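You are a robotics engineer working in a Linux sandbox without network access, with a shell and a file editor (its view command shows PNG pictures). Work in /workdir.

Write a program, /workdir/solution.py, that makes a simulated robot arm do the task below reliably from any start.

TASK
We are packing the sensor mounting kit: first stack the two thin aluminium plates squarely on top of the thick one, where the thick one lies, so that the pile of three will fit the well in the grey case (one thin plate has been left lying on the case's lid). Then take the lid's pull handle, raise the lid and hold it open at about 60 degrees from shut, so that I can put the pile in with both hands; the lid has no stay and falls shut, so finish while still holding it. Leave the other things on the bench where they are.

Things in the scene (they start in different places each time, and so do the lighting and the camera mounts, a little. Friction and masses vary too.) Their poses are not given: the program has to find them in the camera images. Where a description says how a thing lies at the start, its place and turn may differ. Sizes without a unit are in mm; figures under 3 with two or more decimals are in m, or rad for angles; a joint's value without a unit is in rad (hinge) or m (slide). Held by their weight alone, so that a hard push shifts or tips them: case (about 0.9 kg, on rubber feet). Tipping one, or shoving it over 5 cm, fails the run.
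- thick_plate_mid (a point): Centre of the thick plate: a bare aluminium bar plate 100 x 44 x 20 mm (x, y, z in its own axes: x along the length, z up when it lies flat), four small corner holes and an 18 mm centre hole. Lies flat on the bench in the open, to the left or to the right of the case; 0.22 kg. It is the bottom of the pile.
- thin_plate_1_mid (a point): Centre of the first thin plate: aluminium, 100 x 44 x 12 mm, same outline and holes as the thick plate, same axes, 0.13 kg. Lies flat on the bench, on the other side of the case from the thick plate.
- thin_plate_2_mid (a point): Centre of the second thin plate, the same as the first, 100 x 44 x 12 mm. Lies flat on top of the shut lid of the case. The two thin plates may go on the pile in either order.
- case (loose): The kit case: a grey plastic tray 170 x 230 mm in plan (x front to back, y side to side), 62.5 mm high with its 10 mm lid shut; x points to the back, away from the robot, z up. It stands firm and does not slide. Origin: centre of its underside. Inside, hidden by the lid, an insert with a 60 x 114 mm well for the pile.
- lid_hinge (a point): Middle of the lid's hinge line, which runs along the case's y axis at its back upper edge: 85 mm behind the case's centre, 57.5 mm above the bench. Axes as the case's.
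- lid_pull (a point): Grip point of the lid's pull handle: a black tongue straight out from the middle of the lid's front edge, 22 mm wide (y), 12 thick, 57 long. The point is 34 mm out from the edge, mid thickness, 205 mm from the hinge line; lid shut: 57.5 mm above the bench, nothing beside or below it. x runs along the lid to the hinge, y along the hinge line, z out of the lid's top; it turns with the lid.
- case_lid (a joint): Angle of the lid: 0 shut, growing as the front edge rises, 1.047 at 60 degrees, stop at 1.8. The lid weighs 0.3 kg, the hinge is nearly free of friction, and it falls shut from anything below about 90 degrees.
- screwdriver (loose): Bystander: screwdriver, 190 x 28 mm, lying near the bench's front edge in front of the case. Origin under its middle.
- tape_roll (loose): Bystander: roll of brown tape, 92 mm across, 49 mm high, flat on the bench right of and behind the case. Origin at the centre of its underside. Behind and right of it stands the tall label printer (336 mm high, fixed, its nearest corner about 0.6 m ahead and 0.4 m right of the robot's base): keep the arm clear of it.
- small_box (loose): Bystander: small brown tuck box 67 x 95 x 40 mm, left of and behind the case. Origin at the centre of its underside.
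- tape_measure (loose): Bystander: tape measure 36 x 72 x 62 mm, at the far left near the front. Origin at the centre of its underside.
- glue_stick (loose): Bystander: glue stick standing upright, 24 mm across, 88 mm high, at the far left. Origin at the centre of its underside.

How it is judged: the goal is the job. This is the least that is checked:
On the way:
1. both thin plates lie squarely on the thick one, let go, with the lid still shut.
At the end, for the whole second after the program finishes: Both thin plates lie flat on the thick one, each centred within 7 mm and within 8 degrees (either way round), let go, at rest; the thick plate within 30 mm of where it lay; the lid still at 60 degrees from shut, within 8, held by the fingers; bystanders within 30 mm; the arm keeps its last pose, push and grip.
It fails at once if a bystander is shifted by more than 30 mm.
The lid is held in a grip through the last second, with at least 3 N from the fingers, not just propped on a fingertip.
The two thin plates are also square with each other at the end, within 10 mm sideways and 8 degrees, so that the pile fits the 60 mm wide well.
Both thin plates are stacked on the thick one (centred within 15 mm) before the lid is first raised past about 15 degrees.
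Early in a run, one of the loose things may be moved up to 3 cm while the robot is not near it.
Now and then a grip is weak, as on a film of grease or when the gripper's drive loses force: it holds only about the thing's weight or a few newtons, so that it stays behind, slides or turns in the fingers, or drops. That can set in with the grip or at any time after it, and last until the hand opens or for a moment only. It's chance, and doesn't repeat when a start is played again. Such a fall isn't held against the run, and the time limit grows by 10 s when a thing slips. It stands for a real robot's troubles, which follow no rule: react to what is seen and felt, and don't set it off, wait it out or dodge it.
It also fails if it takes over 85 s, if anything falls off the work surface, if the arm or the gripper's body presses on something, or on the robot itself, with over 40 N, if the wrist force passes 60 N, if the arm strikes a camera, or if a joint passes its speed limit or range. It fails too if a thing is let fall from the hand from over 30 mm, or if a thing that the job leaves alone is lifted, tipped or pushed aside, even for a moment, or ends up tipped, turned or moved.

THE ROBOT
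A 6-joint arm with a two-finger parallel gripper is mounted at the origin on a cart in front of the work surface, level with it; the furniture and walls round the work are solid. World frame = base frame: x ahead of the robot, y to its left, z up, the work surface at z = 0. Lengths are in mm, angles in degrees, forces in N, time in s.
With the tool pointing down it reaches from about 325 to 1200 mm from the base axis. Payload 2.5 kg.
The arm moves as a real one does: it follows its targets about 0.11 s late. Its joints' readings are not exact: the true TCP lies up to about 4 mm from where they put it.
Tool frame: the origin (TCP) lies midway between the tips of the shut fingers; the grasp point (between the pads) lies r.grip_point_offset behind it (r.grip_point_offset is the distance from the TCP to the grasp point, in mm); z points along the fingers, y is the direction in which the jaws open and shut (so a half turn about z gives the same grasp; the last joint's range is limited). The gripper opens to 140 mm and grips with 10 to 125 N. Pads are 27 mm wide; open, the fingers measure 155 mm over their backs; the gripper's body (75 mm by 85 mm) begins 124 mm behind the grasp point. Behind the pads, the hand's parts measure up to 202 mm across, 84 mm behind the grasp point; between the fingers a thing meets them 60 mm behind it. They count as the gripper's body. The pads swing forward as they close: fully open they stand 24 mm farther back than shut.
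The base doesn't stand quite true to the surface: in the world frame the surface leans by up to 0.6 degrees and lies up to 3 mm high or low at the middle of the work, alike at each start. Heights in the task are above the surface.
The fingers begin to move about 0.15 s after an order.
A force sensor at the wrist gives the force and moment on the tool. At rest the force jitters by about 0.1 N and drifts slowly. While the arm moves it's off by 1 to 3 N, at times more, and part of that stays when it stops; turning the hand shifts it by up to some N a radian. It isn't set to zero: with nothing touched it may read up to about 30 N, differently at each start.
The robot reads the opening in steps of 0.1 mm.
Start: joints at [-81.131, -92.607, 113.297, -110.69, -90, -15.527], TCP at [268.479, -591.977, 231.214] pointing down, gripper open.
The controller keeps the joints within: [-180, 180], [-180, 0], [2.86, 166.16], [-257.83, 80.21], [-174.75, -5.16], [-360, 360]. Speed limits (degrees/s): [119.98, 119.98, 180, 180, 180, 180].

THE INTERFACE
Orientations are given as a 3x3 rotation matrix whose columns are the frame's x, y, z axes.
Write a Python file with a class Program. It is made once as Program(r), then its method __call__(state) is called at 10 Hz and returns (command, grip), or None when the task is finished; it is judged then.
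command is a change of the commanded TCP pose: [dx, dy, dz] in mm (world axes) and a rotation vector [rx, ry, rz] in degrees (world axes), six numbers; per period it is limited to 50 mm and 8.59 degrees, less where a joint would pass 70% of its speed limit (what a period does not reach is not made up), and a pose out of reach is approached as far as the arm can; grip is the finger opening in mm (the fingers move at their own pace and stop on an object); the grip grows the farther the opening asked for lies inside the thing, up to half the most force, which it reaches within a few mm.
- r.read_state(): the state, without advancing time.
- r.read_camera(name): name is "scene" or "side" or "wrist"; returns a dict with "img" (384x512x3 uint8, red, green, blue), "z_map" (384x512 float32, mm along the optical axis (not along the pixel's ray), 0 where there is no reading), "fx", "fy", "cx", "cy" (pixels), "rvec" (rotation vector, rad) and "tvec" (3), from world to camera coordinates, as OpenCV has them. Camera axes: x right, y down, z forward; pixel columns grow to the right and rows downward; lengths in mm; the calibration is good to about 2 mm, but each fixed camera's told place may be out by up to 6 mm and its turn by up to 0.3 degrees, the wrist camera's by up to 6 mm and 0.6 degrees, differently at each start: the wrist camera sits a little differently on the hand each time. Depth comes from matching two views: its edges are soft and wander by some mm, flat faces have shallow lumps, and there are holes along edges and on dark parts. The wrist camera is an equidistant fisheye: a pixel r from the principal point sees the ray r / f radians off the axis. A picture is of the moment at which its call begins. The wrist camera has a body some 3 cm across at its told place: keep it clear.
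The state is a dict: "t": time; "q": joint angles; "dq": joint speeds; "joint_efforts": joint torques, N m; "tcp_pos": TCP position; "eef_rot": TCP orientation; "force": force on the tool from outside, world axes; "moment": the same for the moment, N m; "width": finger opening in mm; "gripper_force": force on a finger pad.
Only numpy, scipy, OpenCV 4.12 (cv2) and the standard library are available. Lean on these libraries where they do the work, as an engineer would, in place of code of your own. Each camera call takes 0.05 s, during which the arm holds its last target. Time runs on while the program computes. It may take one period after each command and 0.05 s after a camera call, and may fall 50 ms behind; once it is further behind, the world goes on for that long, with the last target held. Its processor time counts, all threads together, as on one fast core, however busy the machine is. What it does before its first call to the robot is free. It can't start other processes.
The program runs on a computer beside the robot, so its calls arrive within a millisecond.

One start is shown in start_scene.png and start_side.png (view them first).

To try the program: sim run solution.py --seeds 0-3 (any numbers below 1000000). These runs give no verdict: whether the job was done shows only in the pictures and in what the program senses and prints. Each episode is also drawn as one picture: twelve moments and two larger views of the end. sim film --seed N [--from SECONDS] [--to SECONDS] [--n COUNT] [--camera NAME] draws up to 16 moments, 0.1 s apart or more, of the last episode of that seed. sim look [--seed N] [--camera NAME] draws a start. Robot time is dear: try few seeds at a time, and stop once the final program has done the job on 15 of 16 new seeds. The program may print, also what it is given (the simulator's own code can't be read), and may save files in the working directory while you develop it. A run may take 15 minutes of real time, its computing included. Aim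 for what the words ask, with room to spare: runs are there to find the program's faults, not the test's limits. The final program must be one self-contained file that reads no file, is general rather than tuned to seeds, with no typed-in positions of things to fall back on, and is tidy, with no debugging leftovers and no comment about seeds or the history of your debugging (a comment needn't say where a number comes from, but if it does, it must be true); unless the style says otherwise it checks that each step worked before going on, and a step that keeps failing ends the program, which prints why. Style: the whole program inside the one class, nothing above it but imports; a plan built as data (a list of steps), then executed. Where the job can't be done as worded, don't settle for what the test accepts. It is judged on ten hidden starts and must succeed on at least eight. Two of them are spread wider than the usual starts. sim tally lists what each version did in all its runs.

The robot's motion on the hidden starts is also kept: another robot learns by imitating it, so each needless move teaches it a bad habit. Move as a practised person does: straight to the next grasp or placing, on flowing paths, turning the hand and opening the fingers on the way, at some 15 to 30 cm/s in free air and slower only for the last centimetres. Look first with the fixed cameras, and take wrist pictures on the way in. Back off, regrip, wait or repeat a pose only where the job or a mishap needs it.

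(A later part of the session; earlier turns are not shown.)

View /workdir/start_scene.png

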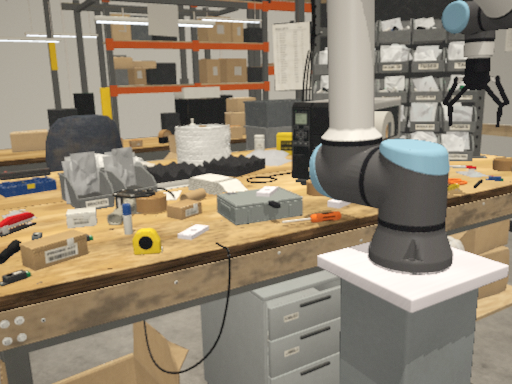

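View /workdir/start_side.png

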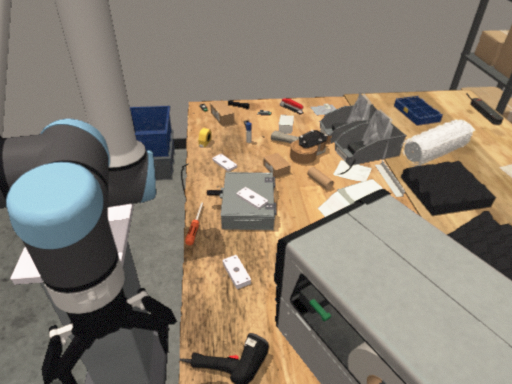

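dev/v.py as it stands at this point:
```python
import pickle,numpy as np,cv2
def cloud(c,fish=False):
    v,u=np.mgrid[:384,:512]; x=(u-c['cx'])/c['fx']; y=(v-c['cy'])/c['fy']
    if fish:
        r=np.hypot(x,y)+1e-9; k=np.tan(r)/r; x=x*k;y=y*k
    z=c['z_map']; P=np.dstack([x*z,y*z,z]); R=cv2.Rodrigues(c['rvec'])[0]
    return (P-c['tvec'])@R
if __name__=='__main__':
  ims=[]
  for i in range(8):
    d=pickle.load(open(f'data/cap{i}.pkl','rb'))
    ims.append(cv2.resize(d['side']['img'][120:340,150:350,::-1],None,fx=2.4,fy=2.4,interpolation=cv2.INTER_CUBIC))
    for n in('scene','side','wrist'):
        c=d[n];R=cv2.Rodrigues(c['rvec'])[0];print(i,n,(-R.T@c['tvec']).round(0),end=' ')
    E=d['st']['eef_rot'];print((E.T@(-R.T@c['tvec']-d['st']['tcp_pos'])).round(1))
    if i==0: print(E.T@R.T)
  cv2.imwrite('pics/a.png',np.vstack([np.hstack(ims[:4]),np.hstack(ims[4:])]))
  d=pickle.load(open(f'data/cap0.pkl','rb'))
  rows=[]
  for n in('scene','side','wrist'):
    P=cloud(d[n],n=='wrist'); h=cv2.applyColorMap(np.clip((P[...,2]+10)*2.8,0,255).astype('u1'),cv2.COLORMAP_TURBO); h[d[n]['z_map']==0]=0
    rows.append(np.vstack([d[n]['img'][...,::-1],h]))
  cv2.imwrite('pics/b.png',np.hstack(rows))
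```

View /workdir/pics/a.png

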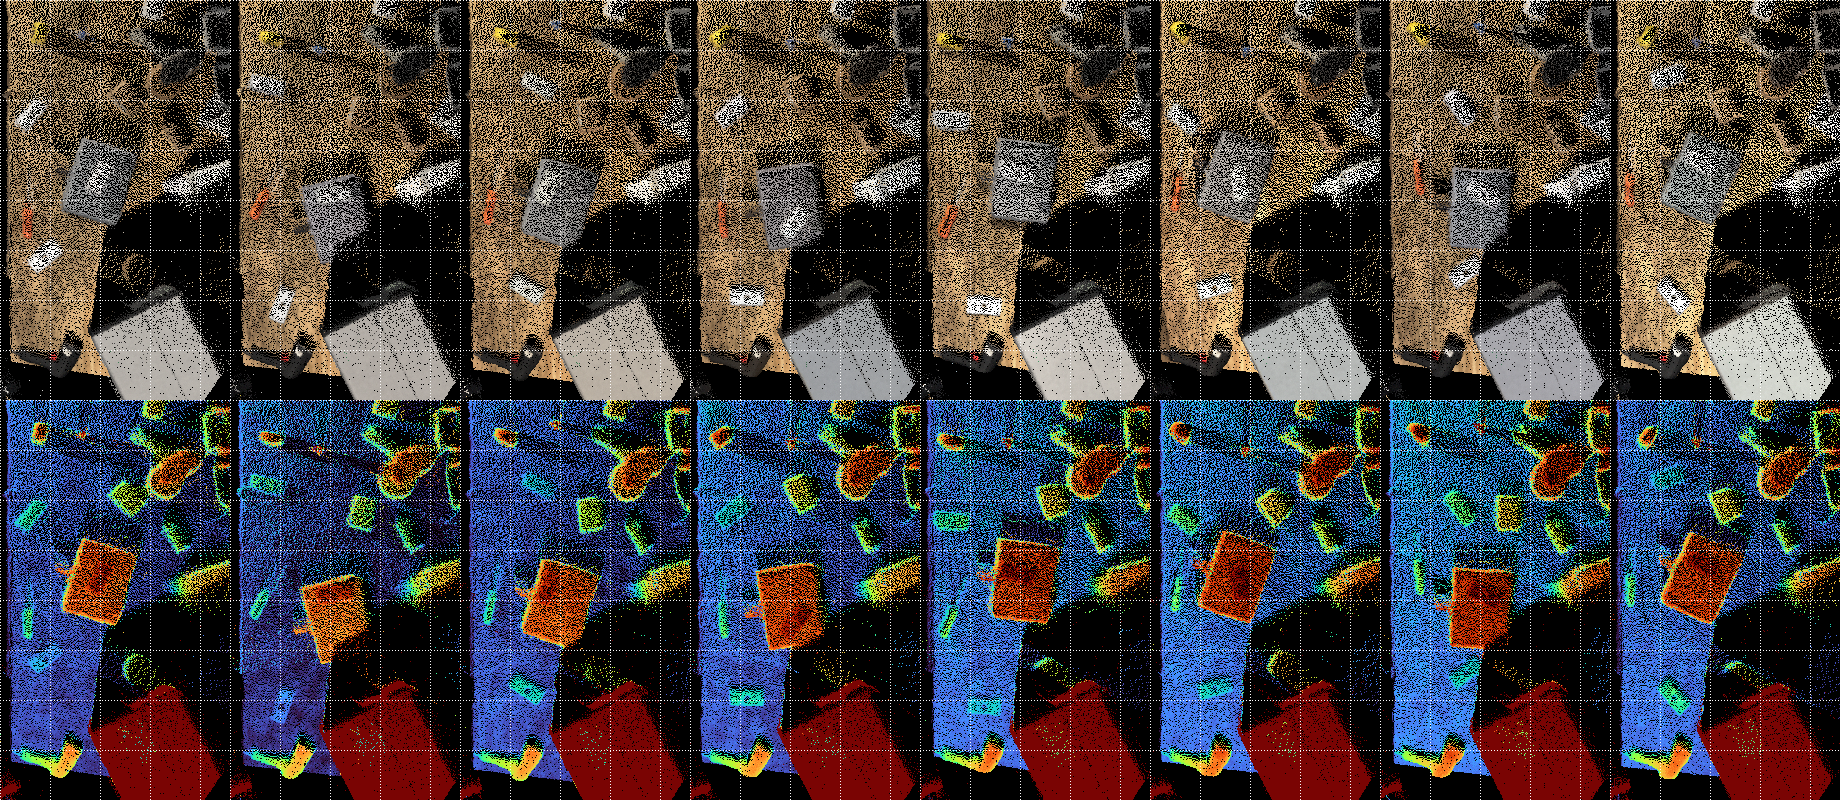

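```bash
cd /workdir; cat > dev/v3.py <<'E'
import pickle,numpy as np,cv2
from v import cloud
ims=[]
for i in range(8):
    d=pickle.load(open(f'data/cap{i}.pkl','rb'));c=d['wrist']
    print([c[k] for k in('fx','fy','cx','cy')],d['side']['fx'],d['side']['cx'])
    im=c['img'][...,::-1]
    ims.append(cv2.resize(np.hstack([im[200:290,70:150],im[200:290,300:380]]),None,fx=3,fy=3,interpolation=cv2.INTER_NEAREST))
    P=(cloud(c,True)-d['st']['tcp_pos'])@d['st']['eef_rot']
    ok=(c['z_map']>0)&(P[...,2]<0)&(P[...,2]>-70)
    for s in(1,-1):
        p=P[ok&(P[...,1]*s>0)]; p=p[(p[:,2]>-60)]
        print('  ',len(p),np.percentile(p,[3,50,97],axis=0).T.round(1).tolist())
cv2.imwrite('pics/a.png',np.vstack([np.hstack(ims[:4]),np.hstack(ims[4:])]))
E
python3 dev/v3.py
cat > dev/cap2.py <<'E'
import numpy as np, pickle
from scipy.spatial.transform import Rotation as Ro
def down(a):
    a=np.radians(a);c,s=np.cos(a),np.sin(a);return np.array([[c,s,0],[s,-c,0],[0,0,-1.]])
class Program:
    def __init__(s,r):
        s.r=r;s.g=s.run();s.log=[];s.fr=[]
    def shot(s,tag):
        st=s.r.read_state();c=s.r.read_camera('wrist');s.fr.append((tag,st,c,s.r.read_camera('side') if tag.startswith('rest') else None))
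    def go(s,p,yaw,w,T,every=4):
        p0,y0=s.p.copy(),s.y;n=int(T*10)
        for i in range(1,n+1):
            u=i/n;u=u*u*(3-2*u);q=p0+(np.array(p)-p0)*u;y=y0+(yaw-y0)*u
            if i%every==0:s.shot('mv')
            d=np.r_[q-s.p,0,0,y-s.y];s.p,s.y=q,y
            yield d,w
        for i in range(4): yield np.zeros(6),w
        s.shot('rest')
    def run(s):
        st=s.r.read_state();s.p=st['tcp_pos'].copy();E=st['eef_rot'];s.y=np.degrees(np.arctan2(E[1,0],E[0,0]))
        s.shot('rest')
        yield from s.go([430,-250,130],-120,140,2)
        yield from s.go([430,-200,60],-140,70,1)
        yield from s.go([590,20,130],-110,70,1.6)
        yield from s.go([480,60,120],-20,44,1.8)
        yield from s.go([400,250,60],40,22,1.6)
        yield from s.go([400,250,60],40,0,.3)
        pickle.dump((s.fr,s.log),open('/workdir/data/mv.pkl','wb'))
    def __call__(s,st):
        s.log.append((st,getattr(s,'p',None)))
        return next(s.g,None)
E
sim run dev/cap2.py --seeds 0
```

View /workdir/pics/a.png

```text
[316.4326725175279, 316.4326725175279, 252.4459806225129, 189.10999868397312] 394.2115658775626 259.1470276293705
   633 [[-34.0, -0.2, 9.6], [71.5, 72.3, 92.0], [-59.4, -45.5, -16.5]]
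   862 [[-44.9, -0.9, 9.2], [-108.5, -68.4, -67.4], [-59.1, -44.7, -15.8]]
[316.4326725175279, 316.4326725175279, 252.4459806225129, 189.10999868397312] 394.2115658775626 259.1470276293705
   588 [[-36.6, 4.7, 13.3], [70.3, 71.0, 97.3], [-59.3, -44.8, -11.1]]
   861 [[-58.5, 0.9, 12.8], [-135.3, -69.9, -68.9], [-59.0, -45.0, -16.4]]
[316.4326725175279, 316.4326725175279, 252.4459806225129, 189.10999868397312] 394.2115658775626 259.1470276293705
   665 [[-70.7, 1.4, 10.6], [66.3, 67.0, 107.9], [-59.1, -44.7, -12.6]]
   1007 [[-26.9, -0.6, 9.9], [-100.0, -74.2, -73.4], [-58.8, -43.7, -14.0]]
[316.4326725175279, 316.4326725175279, 252.4459806225129, 189.10999868397312] 394.2115658775626 259.1470276293705
   763 [[-19.9, 5.0, 14.1], [70.3, 71.0, 89.5], [-59.0, -42.8, -12.6]]
   992 [[-26.9, 2.8, 13.3], [-111.0, -69.6, -68.7], [-59.1, -41.3, -17.9]]
[316.4326725175279, 316.4326725175279, 252.4459806225129, 189.10999868397312] 394.2115658775626 259.1470276293705
   615 [[-37.9, -0.8, 8.4], [71.0, 71.8, 116.4], [-59.2, -43.7, -14.5]]
   1055 [[-32.6, -1.9, 9.4], [-93.6, -68.4, -67.3], [-59.0, -43.6, -15.6]]
[316.4326725175279, 316.4326725175279, 252.4459806225129, 189.10999868397312] 394.2115658775626 259.1470276293705
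   723 [[-48.9, 6.5, 17.0], [71.2, 72.4, 102.7], [-59.3, -44.2, -10.3]]
   970 [[-21.2, 6.9, 17.6], [-92.1, -68.1, -67.2], [-59.0, -43.0, -12.1]]
[316.4326725175279, 316.4326725175279, 252.4459806225129, 189.10999868397312] 394.2115658775626 259.1470276293705
   605 [[-42.2, 2.2, 12.6], [71.6, 72.4, 94.2], [-59.4, -45.0, -16.8]]
   887 [[-27.9, 1.1, 12.1], [-96.2, -67.8, -66.8], [-59.2, -45.6, -13.7]]
[316.4326725175279, 316.4326725175279, 252.4459806225129, 189.10999868397312] 394.2115658775626 259.1470276293705
   590 [[-19.4, 2.9, 12.0], [68.5, 69.4, 88.2], [-59.3, -44.7, -11.9]]
   966 [[-25.5, -0.0, 11.3], [-119.3, -71.3, -70.4], [-59.4, -44.7, -17.7]]
seed 0: ran (13.65 s)
  peaks (forces smoothed over 0.04 s; joint_speed as a share of its limit): {'wrist_N': 3.15, 'joint_speed': 0.4}
seed 0 drawn, picture: /workdir/pics/film_9_0.png
1 run
```

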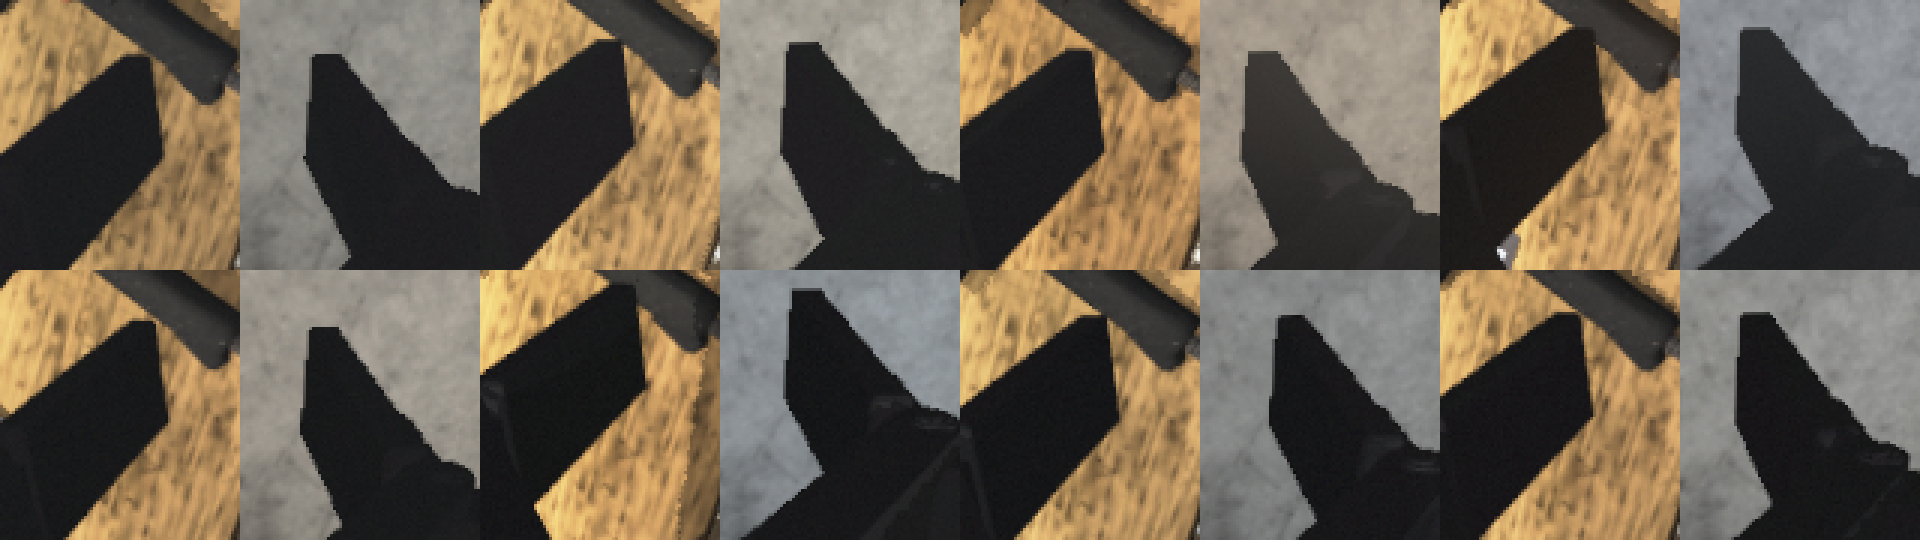

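```bash
cd /workdir; cat > dev/v4.py <<'E'
import pickle,numpy as np,cv2
from v import cloud
fr,log=pickle.load(open('data/mv.pkl','rb'))
print(len(fr))
ims=[];hs=[]
for i,(tag,st,c,sd) in enumerate(fr):
    R=cv2.Rodrigues(c['rvec'])[0];E=st['eef_rot']
    P=cloud(c,True);im=c['img'].astype(int)
    ok=(c['z_map']>0)&(abs(P[...,2])<12)&(im[...,0]-im[...,2]>50)&(P[...,0]>340)&(c['z_map']<600)
    p=P[ok];A=np.c_[p[:,0]-500,p[:,1],np.ones(len(p))];co=np.linalg.lstsq(A,p[:,2])[0]
    print(i,tag,round(st['t'],2),st['tcp_pos'].round(),(E.T@(-R.T@c['tvec']-st['tcp_pos'])).round(1),st['width'],(co*[1000,1000,1]).round(1),np.std(A@co-p[:,2]).round(2))
sel=[4,5,6,9,12,14,17,19,23,24,25]
sel=[s for s in sel if s<len(fr)]+[len(fr)-1]*3
ims=[fr[i][2]['img'][...,::-1] for i in sel[:12]]
cv2.imwrite('pics/a.png',np.vstack([np.hstack(ims[i:i+4]) for i in(0,4,8)]))
hs=[]
for i in sel[:12]:
    c=fr[i][2];P=cloud(c,True); h=cv2.applyColorMap(np.clip((P[...,2]+10)*2.8,0,255).astype('u1'),cv2.COLORMAP_TURBO); h[c['z_map']==0]=0;hs.append(h)
cv2.imwrite('pics/b.png',np.vstack([np.hstack(hs[i:i+4]) for i in(0,4,8)]))
for st,p in log[:45]: print(round(st['t'],2),st['tcp_pos'].round(1),None if p is None else p.round(1),st['force'].round(1),st['width'])
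E
python3 dev/v4.py
```

View /workdir/pics/a.png

View /workdir/pics/b.png

View /workdir/pics/film_9_0.png

```text
26
0 rest 0.0 [ 268. -592.  231.] [  75.7   24.3 -223.5] 140.013 [ 1.8 10.2 10.9] 1.29
1 mv 0.4 [ 273. -582.  228.] [  75.7   24.3 -223.5] 140.013 [ 2.1 10.1 10.7] 1.26
2 mv 0.85 [ 304. -518.  209.] [  75.7   24.3 -223.5] 140.013 [3.1 9.7 9.9] 1.08
3 mv 1.3 [ 349. -422.  181.] [  75.7   24.3 -223.5] 140.013 [4.3 8.2 8.4] 0.97
4 mv 1.75 [ 395. -325.  152.] [  75.7   24.3 -223.5] 140.013 [4.7 6.6 7.1] 0.93
5 mv 2.2 [ 425. -261.  133.] [  75.7   24.3 -223.5] 140.013 [4.8 5.5 6.5] 0.9
6 rest 2.75 [ 430. -250.  130.] [  75.7   24.3 -223.5] 140.013 [4.7 5.3 6.4] 0.88
7 mv 3.15 [ 430. -245.  122.] [  75.7   24.3 -223.5] 105.18600000000002 [4.8 5.  6.3] 0.88
8 mv 3.6 [ 430. -218.   85.] [  75.7   24.3 -223.5] 69.936 [4.2 3.8 5.9] 0.86
9 rest 4.35 [ 430. -200.   60.] [  75.7   24.3 -223.5] 69.936 [3.8 2.8 5.9] 0.83
10 mv 4.75 [ 437. -190.   63.] [  75.7   24.3 -223.5] 69.936 [3.7 3.2 5.9] 0.83
11 mv 5.2 [ 481. -131.   82.] [  75.7   24.3 -223.5] 69.936 [4.  4.7 5.9] 0.83
12 mv 5.65 [539. -51. 108.] [  75.7   24.3 -223.5] 69.936 [4.  6.6 5.6] 0.85
13 mv 6.1 [582.   9. 127.] [  75.7   24.3 -223.5] 69.936 [4.1 7.9 5.4] 0.89
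14 rest 6.65 [590.  20. 130.] [  75.7   24.3 -223.5] 69.936 [4.2 8.1 5.3] 0.91
15 mv 7.05 [586.  21. 130.] [  75.7   24.3 -223.5] 44.133 [4.2 8.6 5.3] 0.91
16 mv 7.5 [561.  30. 127.] [  75.7   24.3 -223.5] 43.992000000000004 [ 3.2 11.7  5.3] 0.89
17 mv 7.95 [526.  43. 124.] [  75.7   24.3 -223.5] 43.992000000000004 [ 0.2 15.2  5.4] 0.87
18 mv 8.4 [494.  55. 121.] [  75.7   24.3 -223.5] 43.992000000000004 [-3.  16.7  5.3] 0.84
19 rest 9.15 [480.  60. 120.] [  75.7   24.3 -223.5] 43.992000000000004 [-4.5 16.8  5.3] 0.83
20 mv 9.55 [476.  69. 117.] [  75.7   24.3 -223.5] 21.996000000000002 [-5.  16.8  5.2] 0.83
21 mv 10.0 [455. 120. 101.] [  75.7   24.3 -223.5] 21.996000000000002 [-7.6 16.5  4.6] 0.83
22 mv 10.45 [426. 189.  79.] [  75.7   24.3 -223.5] 21.996000000000002 [-10.7  15.    3.9] 0.81
23 mv 10.9 [404. 241.  63.] [  75.7   24.3 -223.5] 21.996000000000002 [-12.8  13.4   3.6] 0.78
24 rest 11.45 [400. 250.  60.] [  75.7   24.3 -223.5] 21.996000000000002 [-13.1  13.1   3.6] 0.77
25 rest 12.25 [400. 250.  60.] [  75.7   24.3 -223.5] 0.0 [-13.1  13.1   3.6] 0.76
0.0 [ 268.5 -592.   231.2] None [  4.8   9.3 -15.6] 140.013
0.2 [ 268.7 -591.5  231.1] [ 269.6 -589.5  230.5] [  4.2   9.4 -15.5] 140.013
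0.3 [ 270.1 -588.7  230.3] [ 273.  -582.4  228.4] [  4.1   8.7 -15.1] 140.013
0.4 [ 273.3 -581.8  228.2] [ 278.3 -571.2  225.1] [  3.5   8.6 -14.8] 140.013
0.55 [ 279.3 -569.2  224.4] [ 285.3 -556.4  220.7] [  4.    8.4 -16.6] 140.013
0.65 [ 285.6 -556.   220.6] [ 293.7 -538.5  215.4] [  4.1  10.1 -15.3] 140.013
0.75 [ 293.9 -538.5  215.4] [ 303.4 -518.1  209.3] [  2.4   7.5 -14.6] 140.013
0.85 [ 303.6 -518.2  209.4] [ 314.  -495.6  202.7] [  5.    7.3 -15.4] 140.013
1.0 [ 315.5 -492.7  201.9] [ 325.3 -471.6  195.6] [  4.5   7.5 -15.9] 140.013
1.1 [ 325.7 -471.7  195.7] [ 337.2 -446.5  188.2] [  5.    8.6 -16. ] 140.013
1.2 [ 337.3 -447.1  188.3] [ 349.2 -421.   180.6] [  6.4  10.4 -16.2] 140.013
1.3 [ 349.3 -421.6  180.8] [ 361.3 -395.4  173. ] [  3.3   8.8 -16.1] 140.013
1.45 [ 362.9 -392.5  172.2] [ 373.1 -370.4  165.6] [  4.4   5.8 -15.1] 140.013
1.55 [ 373.3 -370.9  165.8] [ 384.5 -346.4  158.5] [  4.9   9.9 -15.2] 140.013
1.65 [ 384.4 -347.2  158.8] [ 395.1 -323.9  151.9] [  5.7  10.1 -14.2] 140.013
1.75 [ 394.9 -324.8  152.1] [ 404.8 -303.4  145.8] [  5.3  10.3 -16.2] 140.013
1.9 [ 405.8 -301.5  145.2] [ 413.2 -285.6  140.5] [  5.5   7.4 -15.3] 140.013
2.0 [ 413.  -286.3  140.8] [ 420.2 -270.8  136.1] [  5.6   8.8 -15.5] 140.013
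2.1 [ 419.8 -271.8  136.4] [ 425.5 -259.6  132.8] [  5.4   9.4 -15. ] 140.013
2.2 [ 425.  -260.6  133.1] [ 428.8 -252.5  130.7] [  4.6   9.  -15.7] 140.013
2.35 [ 428.8 -252.5  130.7] [ 430. -250.  130.] [  5.6   8.8 -16. ] 140.013
2.45 [ 429.7 -250.5  130.1] [ 430. -250.  130.] [  5.5   9.4 -16. ] 140.013
2.55 [ 430. -250.  130.] [ 430. -250.  130.] [  5.5   8.7 -15.9] 140.013
2.65 [ 430. -250.  130.] [ 430. -250.  130.] [  5.7   8.7 -15.8] 140.013
2.75 [ 430. -250.  130.] [ 430. -250.  130.] [  5.4   8.7 -15.8] 140.013
2.95 [ 430.  -249.8  129.7] [ 430.  -248.6  128. ] [  5.8   8.6 -15.3] 140.013
3.05 [ 430.1 -248.3  127.5] [ 430.  -244.8  122.7] [  5.6   7.8 -14.9] 130.143
3.15 [ 430.1 -244.6  122.4] [ 430.  -239.2  114.9] [  5.9   8.5 -15.9] 105.18600000000002
3.3 [ 430.1 -238.4  113.7] [ 430.  -232.4  105.4] [  5.8   7.6 -15.1] 70.641
3.4 [ 430.2 -232.5  105.3] [ 430. -225.   95.] [  4.9   7.7 -14.7] 69.936
3.5 [ 430.1 -225.2   95.2] [ 430.  -217.6   84.6] [  6.3   9.  -16.6] 69.936
3.6 [ 430.1 -217.9   85. ] [ 430.  -210.8   75.1] [  4.8   8.8 -17.1] 69.936
3.75 [ 430.  -210.2   74.3] [ 430.  -205.2   67.3] [  5.6   8.2 -15.4] 69.936
3.85 [ 430.  -205.6   67.8] [ 430.  -201.4   62. ] [  6.3   8.5 -15.6] 69.936
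3.95 [ 429.9 -201.9   62.7] [ 430. -200.   60.] [  5.5   9.2 -16.5] 69.936
4.05 [ 429.9 -200.2   60.4] [ 430. -200.   60.] [  5.7   8.8 -16. ] 69.936
4.15 [ 429.9 -200.    60. ] [ 430. -200.   60.] [  5.6   8.6 -15.7] 69.936
4.25 [ 430. -200.   60.] [ 430. -200.   60.] [  5.7   8.6 -15.6] 69.936
4.35 [ 430. -200.   60.] [ 430. -200.   60.] [  5.7   8.5 -15.6] 69.936
4.55 [ 430.3 -199.5   60.1] [ 431.8 -197.5   60.8] [  5.8   8.7 -16. ] 69.936
4.65 [ 432.4 -196.6   61. ] [ 436.9 -190.5   63. ] [  5.6   7.7 -16.2] 69.936
4.75 [ 437.4 -189.9   63.2] [ 444.8 -179.7   66.5] [  4.6   6.8 -15.2] 69.936
4.9 [ 446.2 -177.8   67. ] [ 455.  -165.6   70.9] [  5.3   6.6 -15.7] 69.936
5.0 [ 455.4 -165.3   71. ] [ 467.1 -149.    76.2] [  6.3   7.  -15.9] 69.936
5.1 [ 467.3 -149.1   76.2] [ 480.6 -130.4   82.1] [  3.7   8.5 -17.5] 69.936
```

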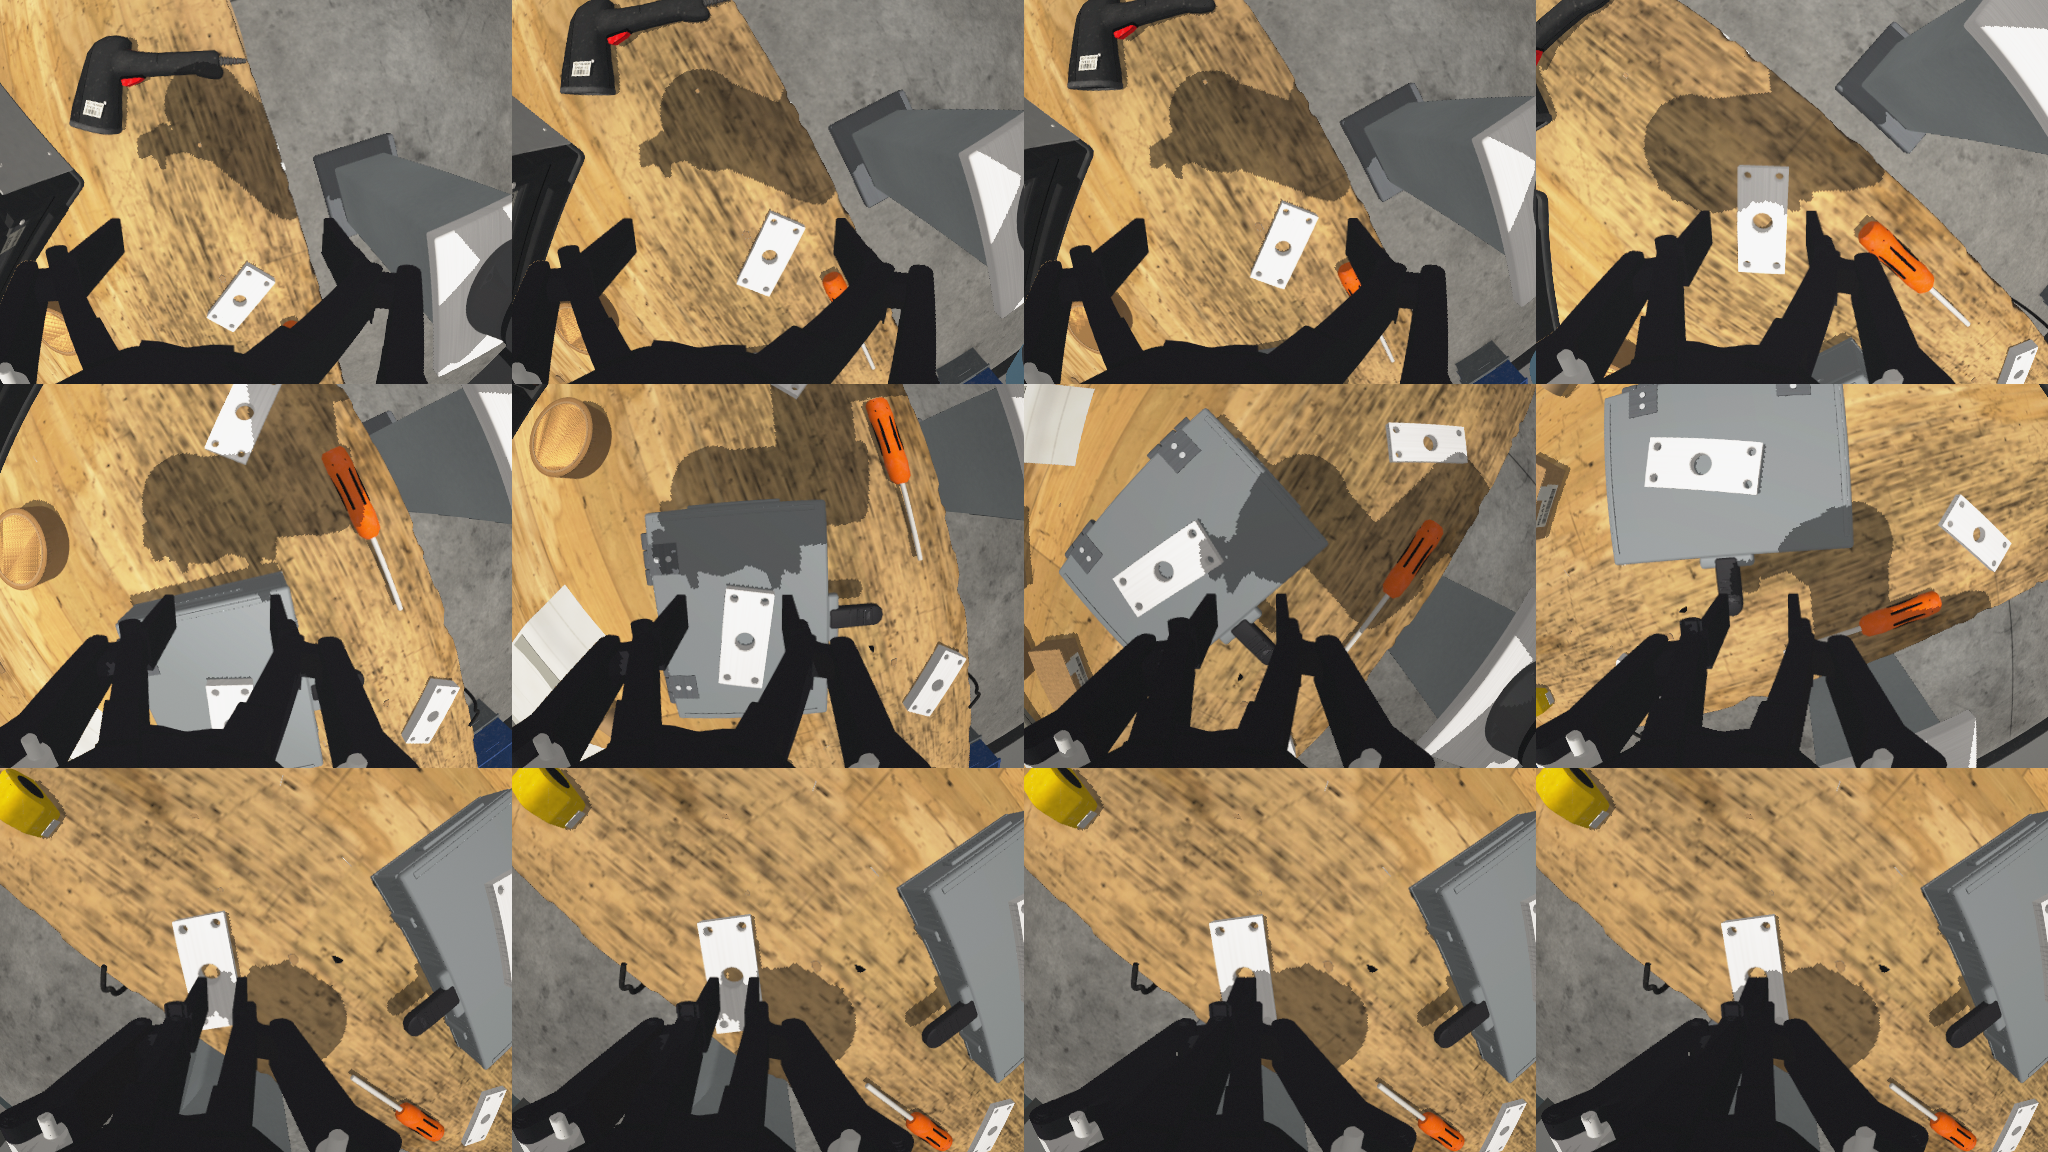

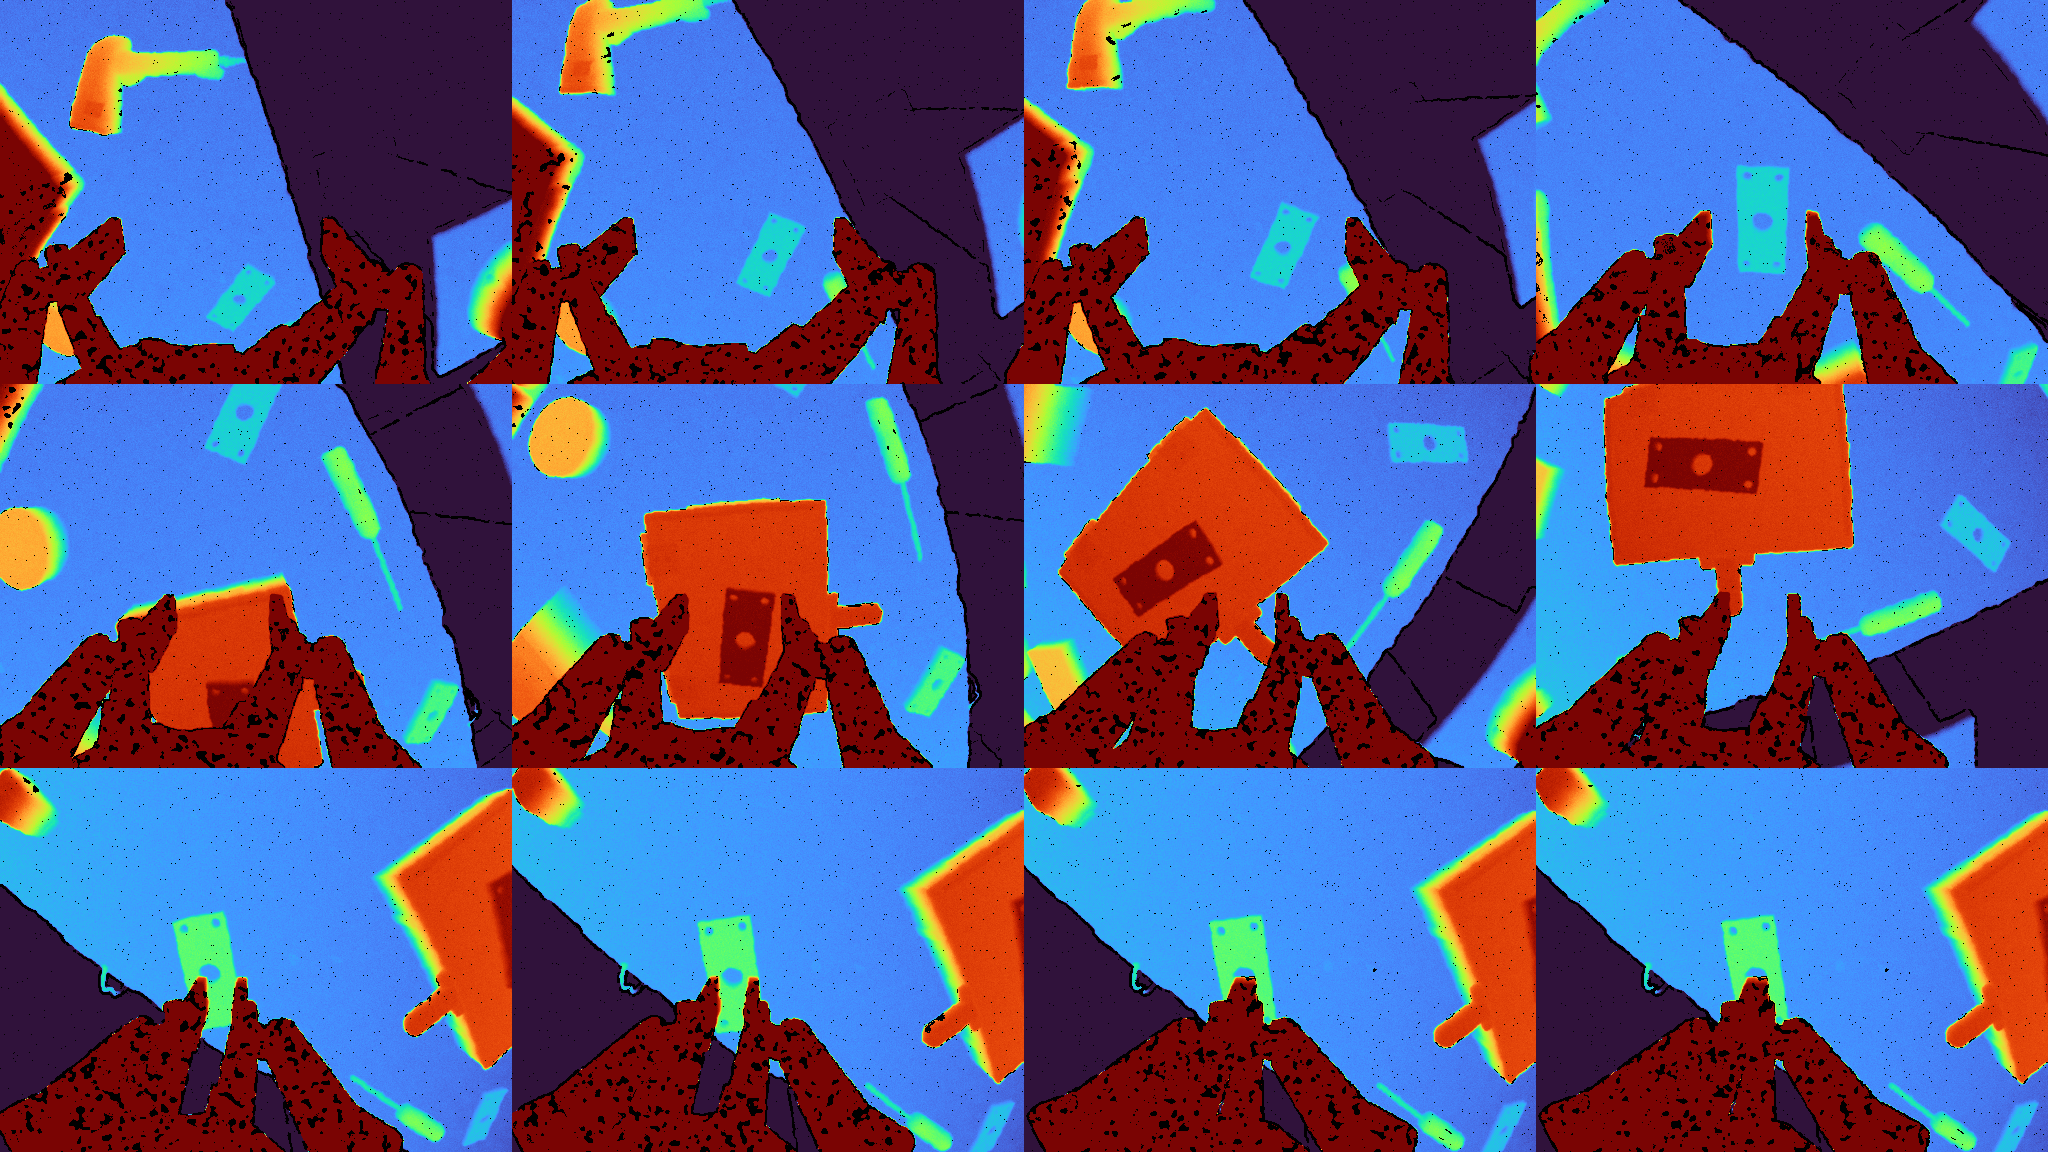

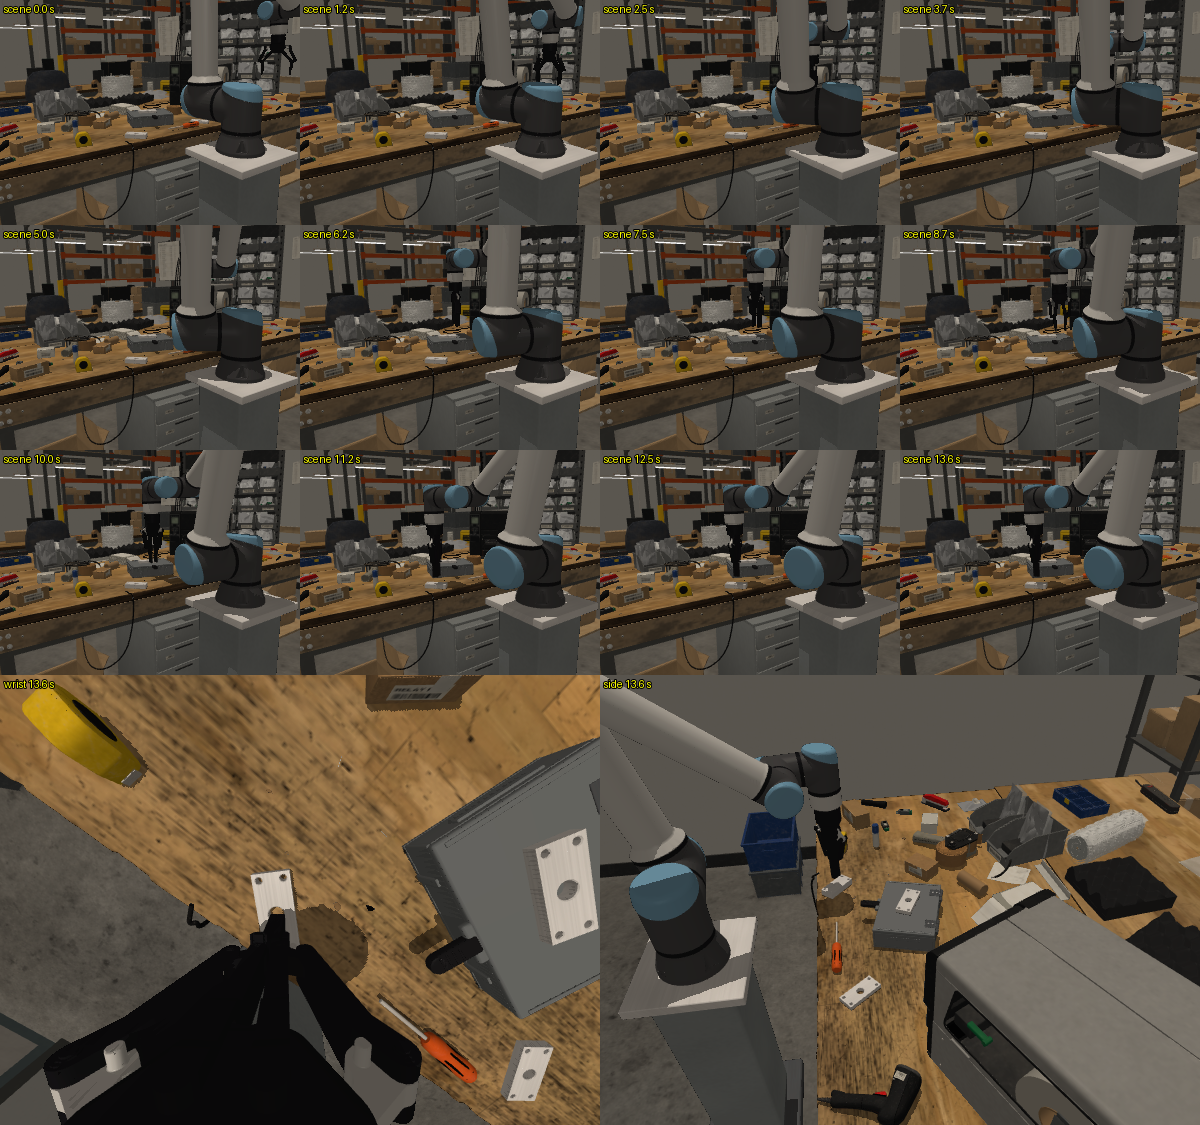

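```bash
cd /workdir; cat > dev/v5.py <<'E'
import pickle,numpy as np,cv2
from v import cloud
fr,log=pickle.load(open('data/mv.pkl','rb'))
ims=[]
for i in(6,9,19,24):
    tag,st,c,sd=fr[i]
    P=(cloud(c,True)-st['tcp_pos'])@st['eef_rot']
    p=P[(c['z_map']>0)&(P[...,2]<15)]
    im=np.full((600,1300//2+300,3),255,'u1')
    col=cv2.applyColorMap(np.clip((p[:,0]+40)*3,0,255).astype('u1')[:,None],cv2.COLORMAP_TURBO)[:,0]
    for k in range(-200,201,20):
        cv2.line(im,(0,int(540+k*3)),(950,int(540+k*3)),(220,220,220) if k else (0,0,0));cv2.line(im,(int(340+k*3),0),(int(340+k*3),600),(220,220,220) if k else (0,0,0))
    cv2.line(im,(800,0),(800,600),(0,0,0))
    for a,o in((1,340),(0,800)):
        u=(p[:,a]*3+o).astype(int);v=(p[:,2]*3+540).astype(int);k=(u>=0)&(u<950)&(v>=0)&(v<600);im[v[k],u[k]]=col[k]
    ims.append(im)
cv2.imwrite('pics/a.png',np.vstack([np.hstack(ims[:2]),np.hstack(ims[2:])]))
E
python3 dev/v5.py
```

View /workdir/pics/a.png

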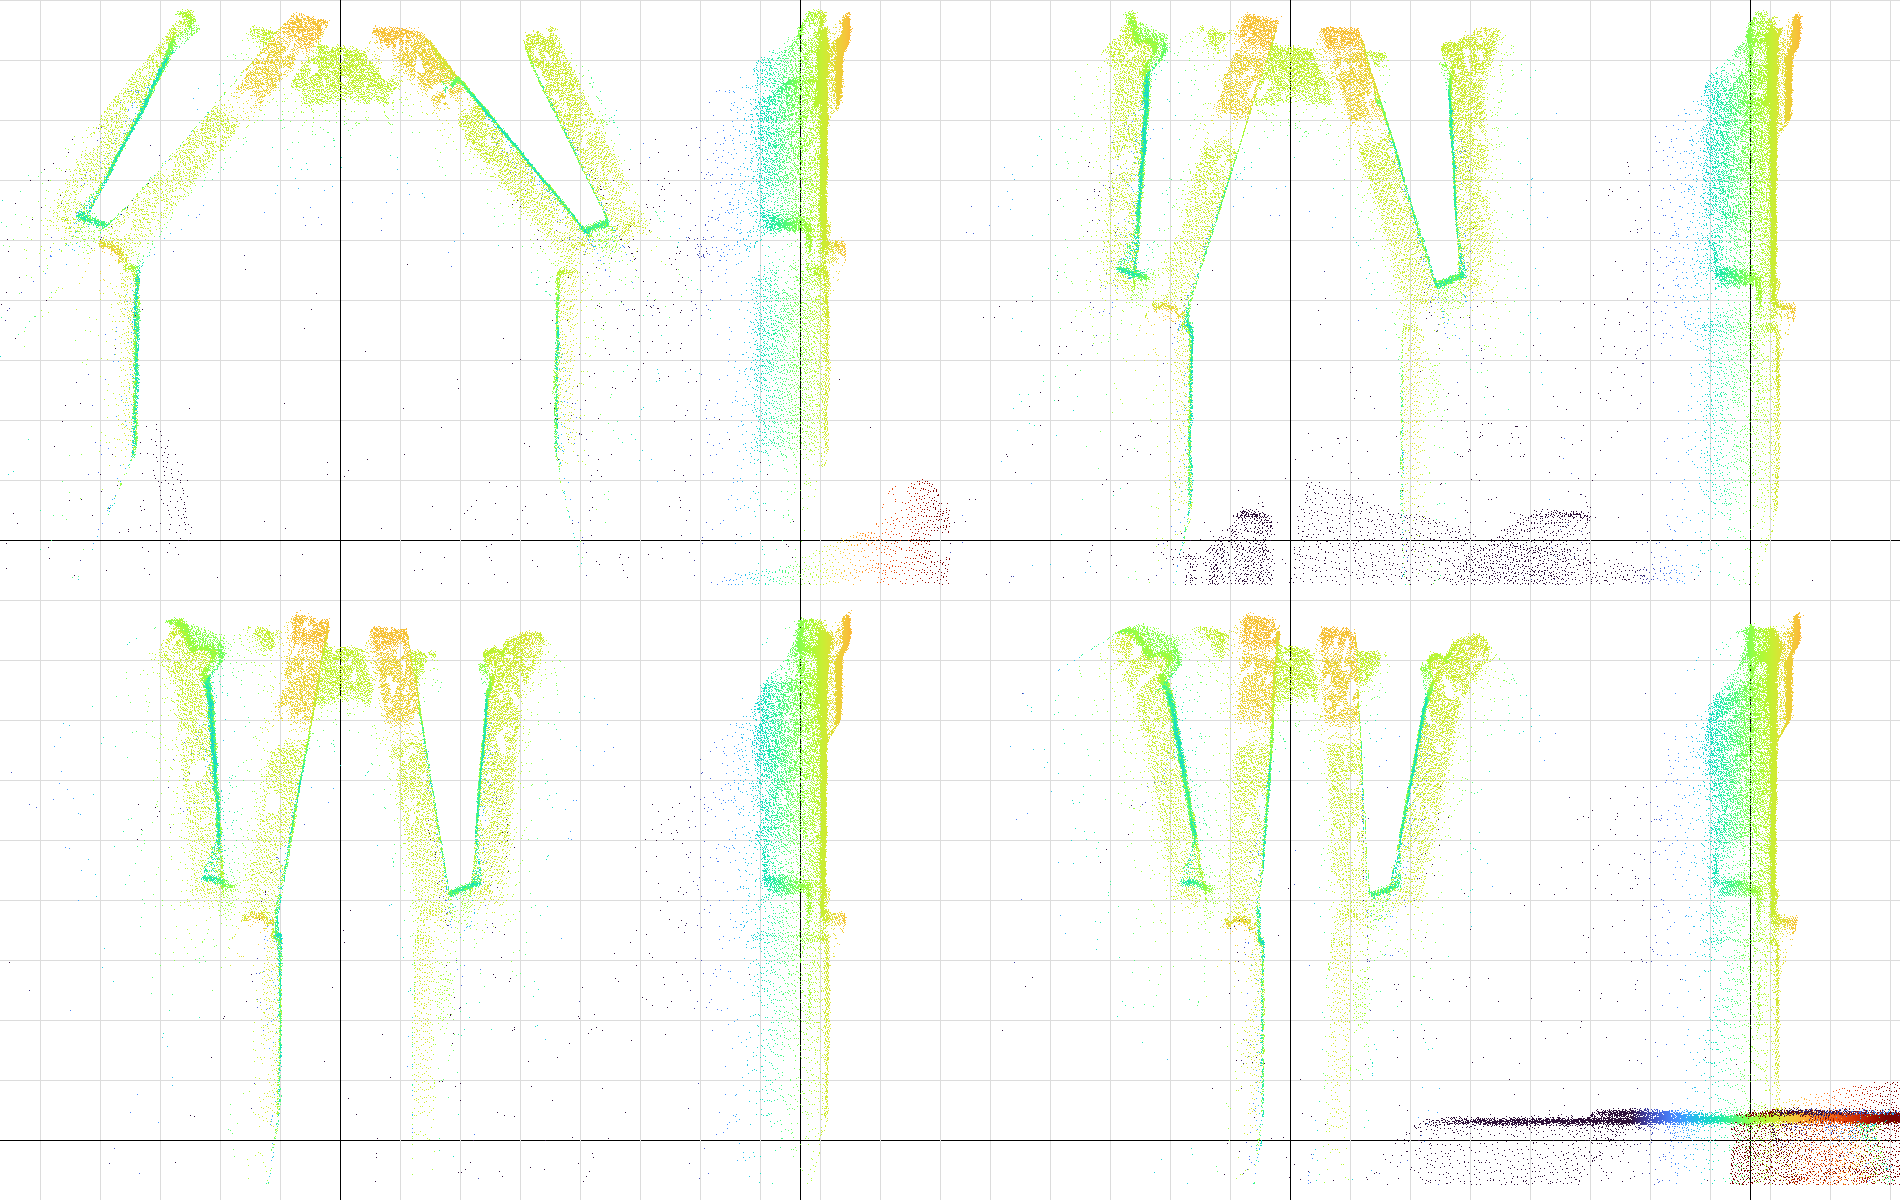

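```bash
cd /workdir; cat > dev/v6.py <<'E'
import pickle,numpy as np,cv2
from v import cloud
from scipy.ndimage import map_coordinates
def proj(c,W):
    R=cv2.Rodrigues(c['rvec'])[0];p=W@R.T+c['tvec'];r=np.hypot(p[...,0],p[...,1]);th=np.arctan2(r,p[...,2])
    return c['cx']+c['fx']*th*p[...,0]/r,c['cy']+c['fy']*th*p[...,1]/r
for i in range(8):
    d=pickle.load(open(f'data/cap{i}.pkl','rb'));c=d['wrist'];st=d['st']
    W=cloud(c,True)
    P=((W-st['tcp_pos'])@st['eef_rot'])[c['z_map']>0]
    out=[]
    for s in(1,-1):
        p=P[(P[:,2]>-75)&(P[:,2]<-35)&(abs(P[:,1]*s-72)<15)&(abs(P[:,0])<22)]
        yi=np.median(p[abs(p[:,0])<5,1])
        xf=np.median(p[(abs((p[:,1]-yi)*s-3.5)<2)&(p[:,0]>3),0])
        zz=np.arange(-45,0,.25);yy=yi+s*np.linspace(2,5.5,8)
        T=np.stack(np.broadcast_arrays(xf,yy[None],zz[:,None]),-1)
        u,v=proj(c,T@st['eef_rot'].T+st['tcp_pos'])
        g=map_coordinates(c['img'].max(2).astype(float),[v,u],order=1).mean(1)
        zt=zz[np.argmax(g>(g[:20].mean()+g[-30:].mean())/2)]
        q=P-[xf-11,yi-70*s,0]
        k=q[(abs(q[:,0]+3)<6)&(abs(abs(q[:,1])-84)<2.5)&(q[:,1]*s>0)&(abs(q[:,2]+105)<12)]
        out.append([yi-70*s,xf,zt,np.median(k[:,2]),len(k)])
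    im=c['img'].astype(int)
    ok=(c['z_map']>0)&(abs(W[...,2])<16)&(im[...,0]-im[...,2]>50)&(np.hypot(W[...,0]-380,W[...,1]+600)<50)
    o=np.array(out);print(o.round(1).tolist(),'tip',o[:,2].mean().round(1),'kn',o[:,3].mean().round(1),'bench',np.median(W[ok][:,2]).round(1))
E
python3 dev/v6.py
```

```text
[[2.2, 9.4, -25.0, -104.9, 206.0], [2.0, 9.0, -29.5, -106.4, 191.0]] tip -27.2 kn -105.7 bench 4.4
[[0.8, 12.8, -27.2, -105.9, 173.0], [0.3, 12.6, -29.8, -107.2, 170.0]] tip -28.5 kn -106.5 bench 4.9
[[-3.4, 10.2, -25.2, -104.2, 228.0], [-4.0, 9.7, -27.5, -104.7, 172.0]] tip -26.4 kn -104.4 bench 1.7
[[0.9, 13.8, -19.5, -98.8, 218.0], [0.8, 13.2, -20.0, -99.2, 141.0]] tip -19.8 kn -99.0 bench -3.1
[[1.4, 8.2, -23.5, -103.7, 183.0], [1.6, 9.1, -25.5, -103.0, 173.0]] tip -24.5 kn -103.3 bench 2.5
[[1.8, 16.7, -22.2, -101.6, 232.0], [1.9, 17.3, -22.2, -101.8, 209.0]] tip -22.2 kn -101.7 bench 0.2
[[2.2, 12.3, -27.8, -108.3, 218.0], [2.5, 12.0, -32.0, -108.9, 178.0]] tip -29.9 kn -108.6 bench 8.0
[[-0.8, 12.0, -25.0, -105.4, 199.0], [-1.1, 11.4, -27.5, -105.0, 178.0]] tip -26.2 kn -105.2 bench 2.8
```

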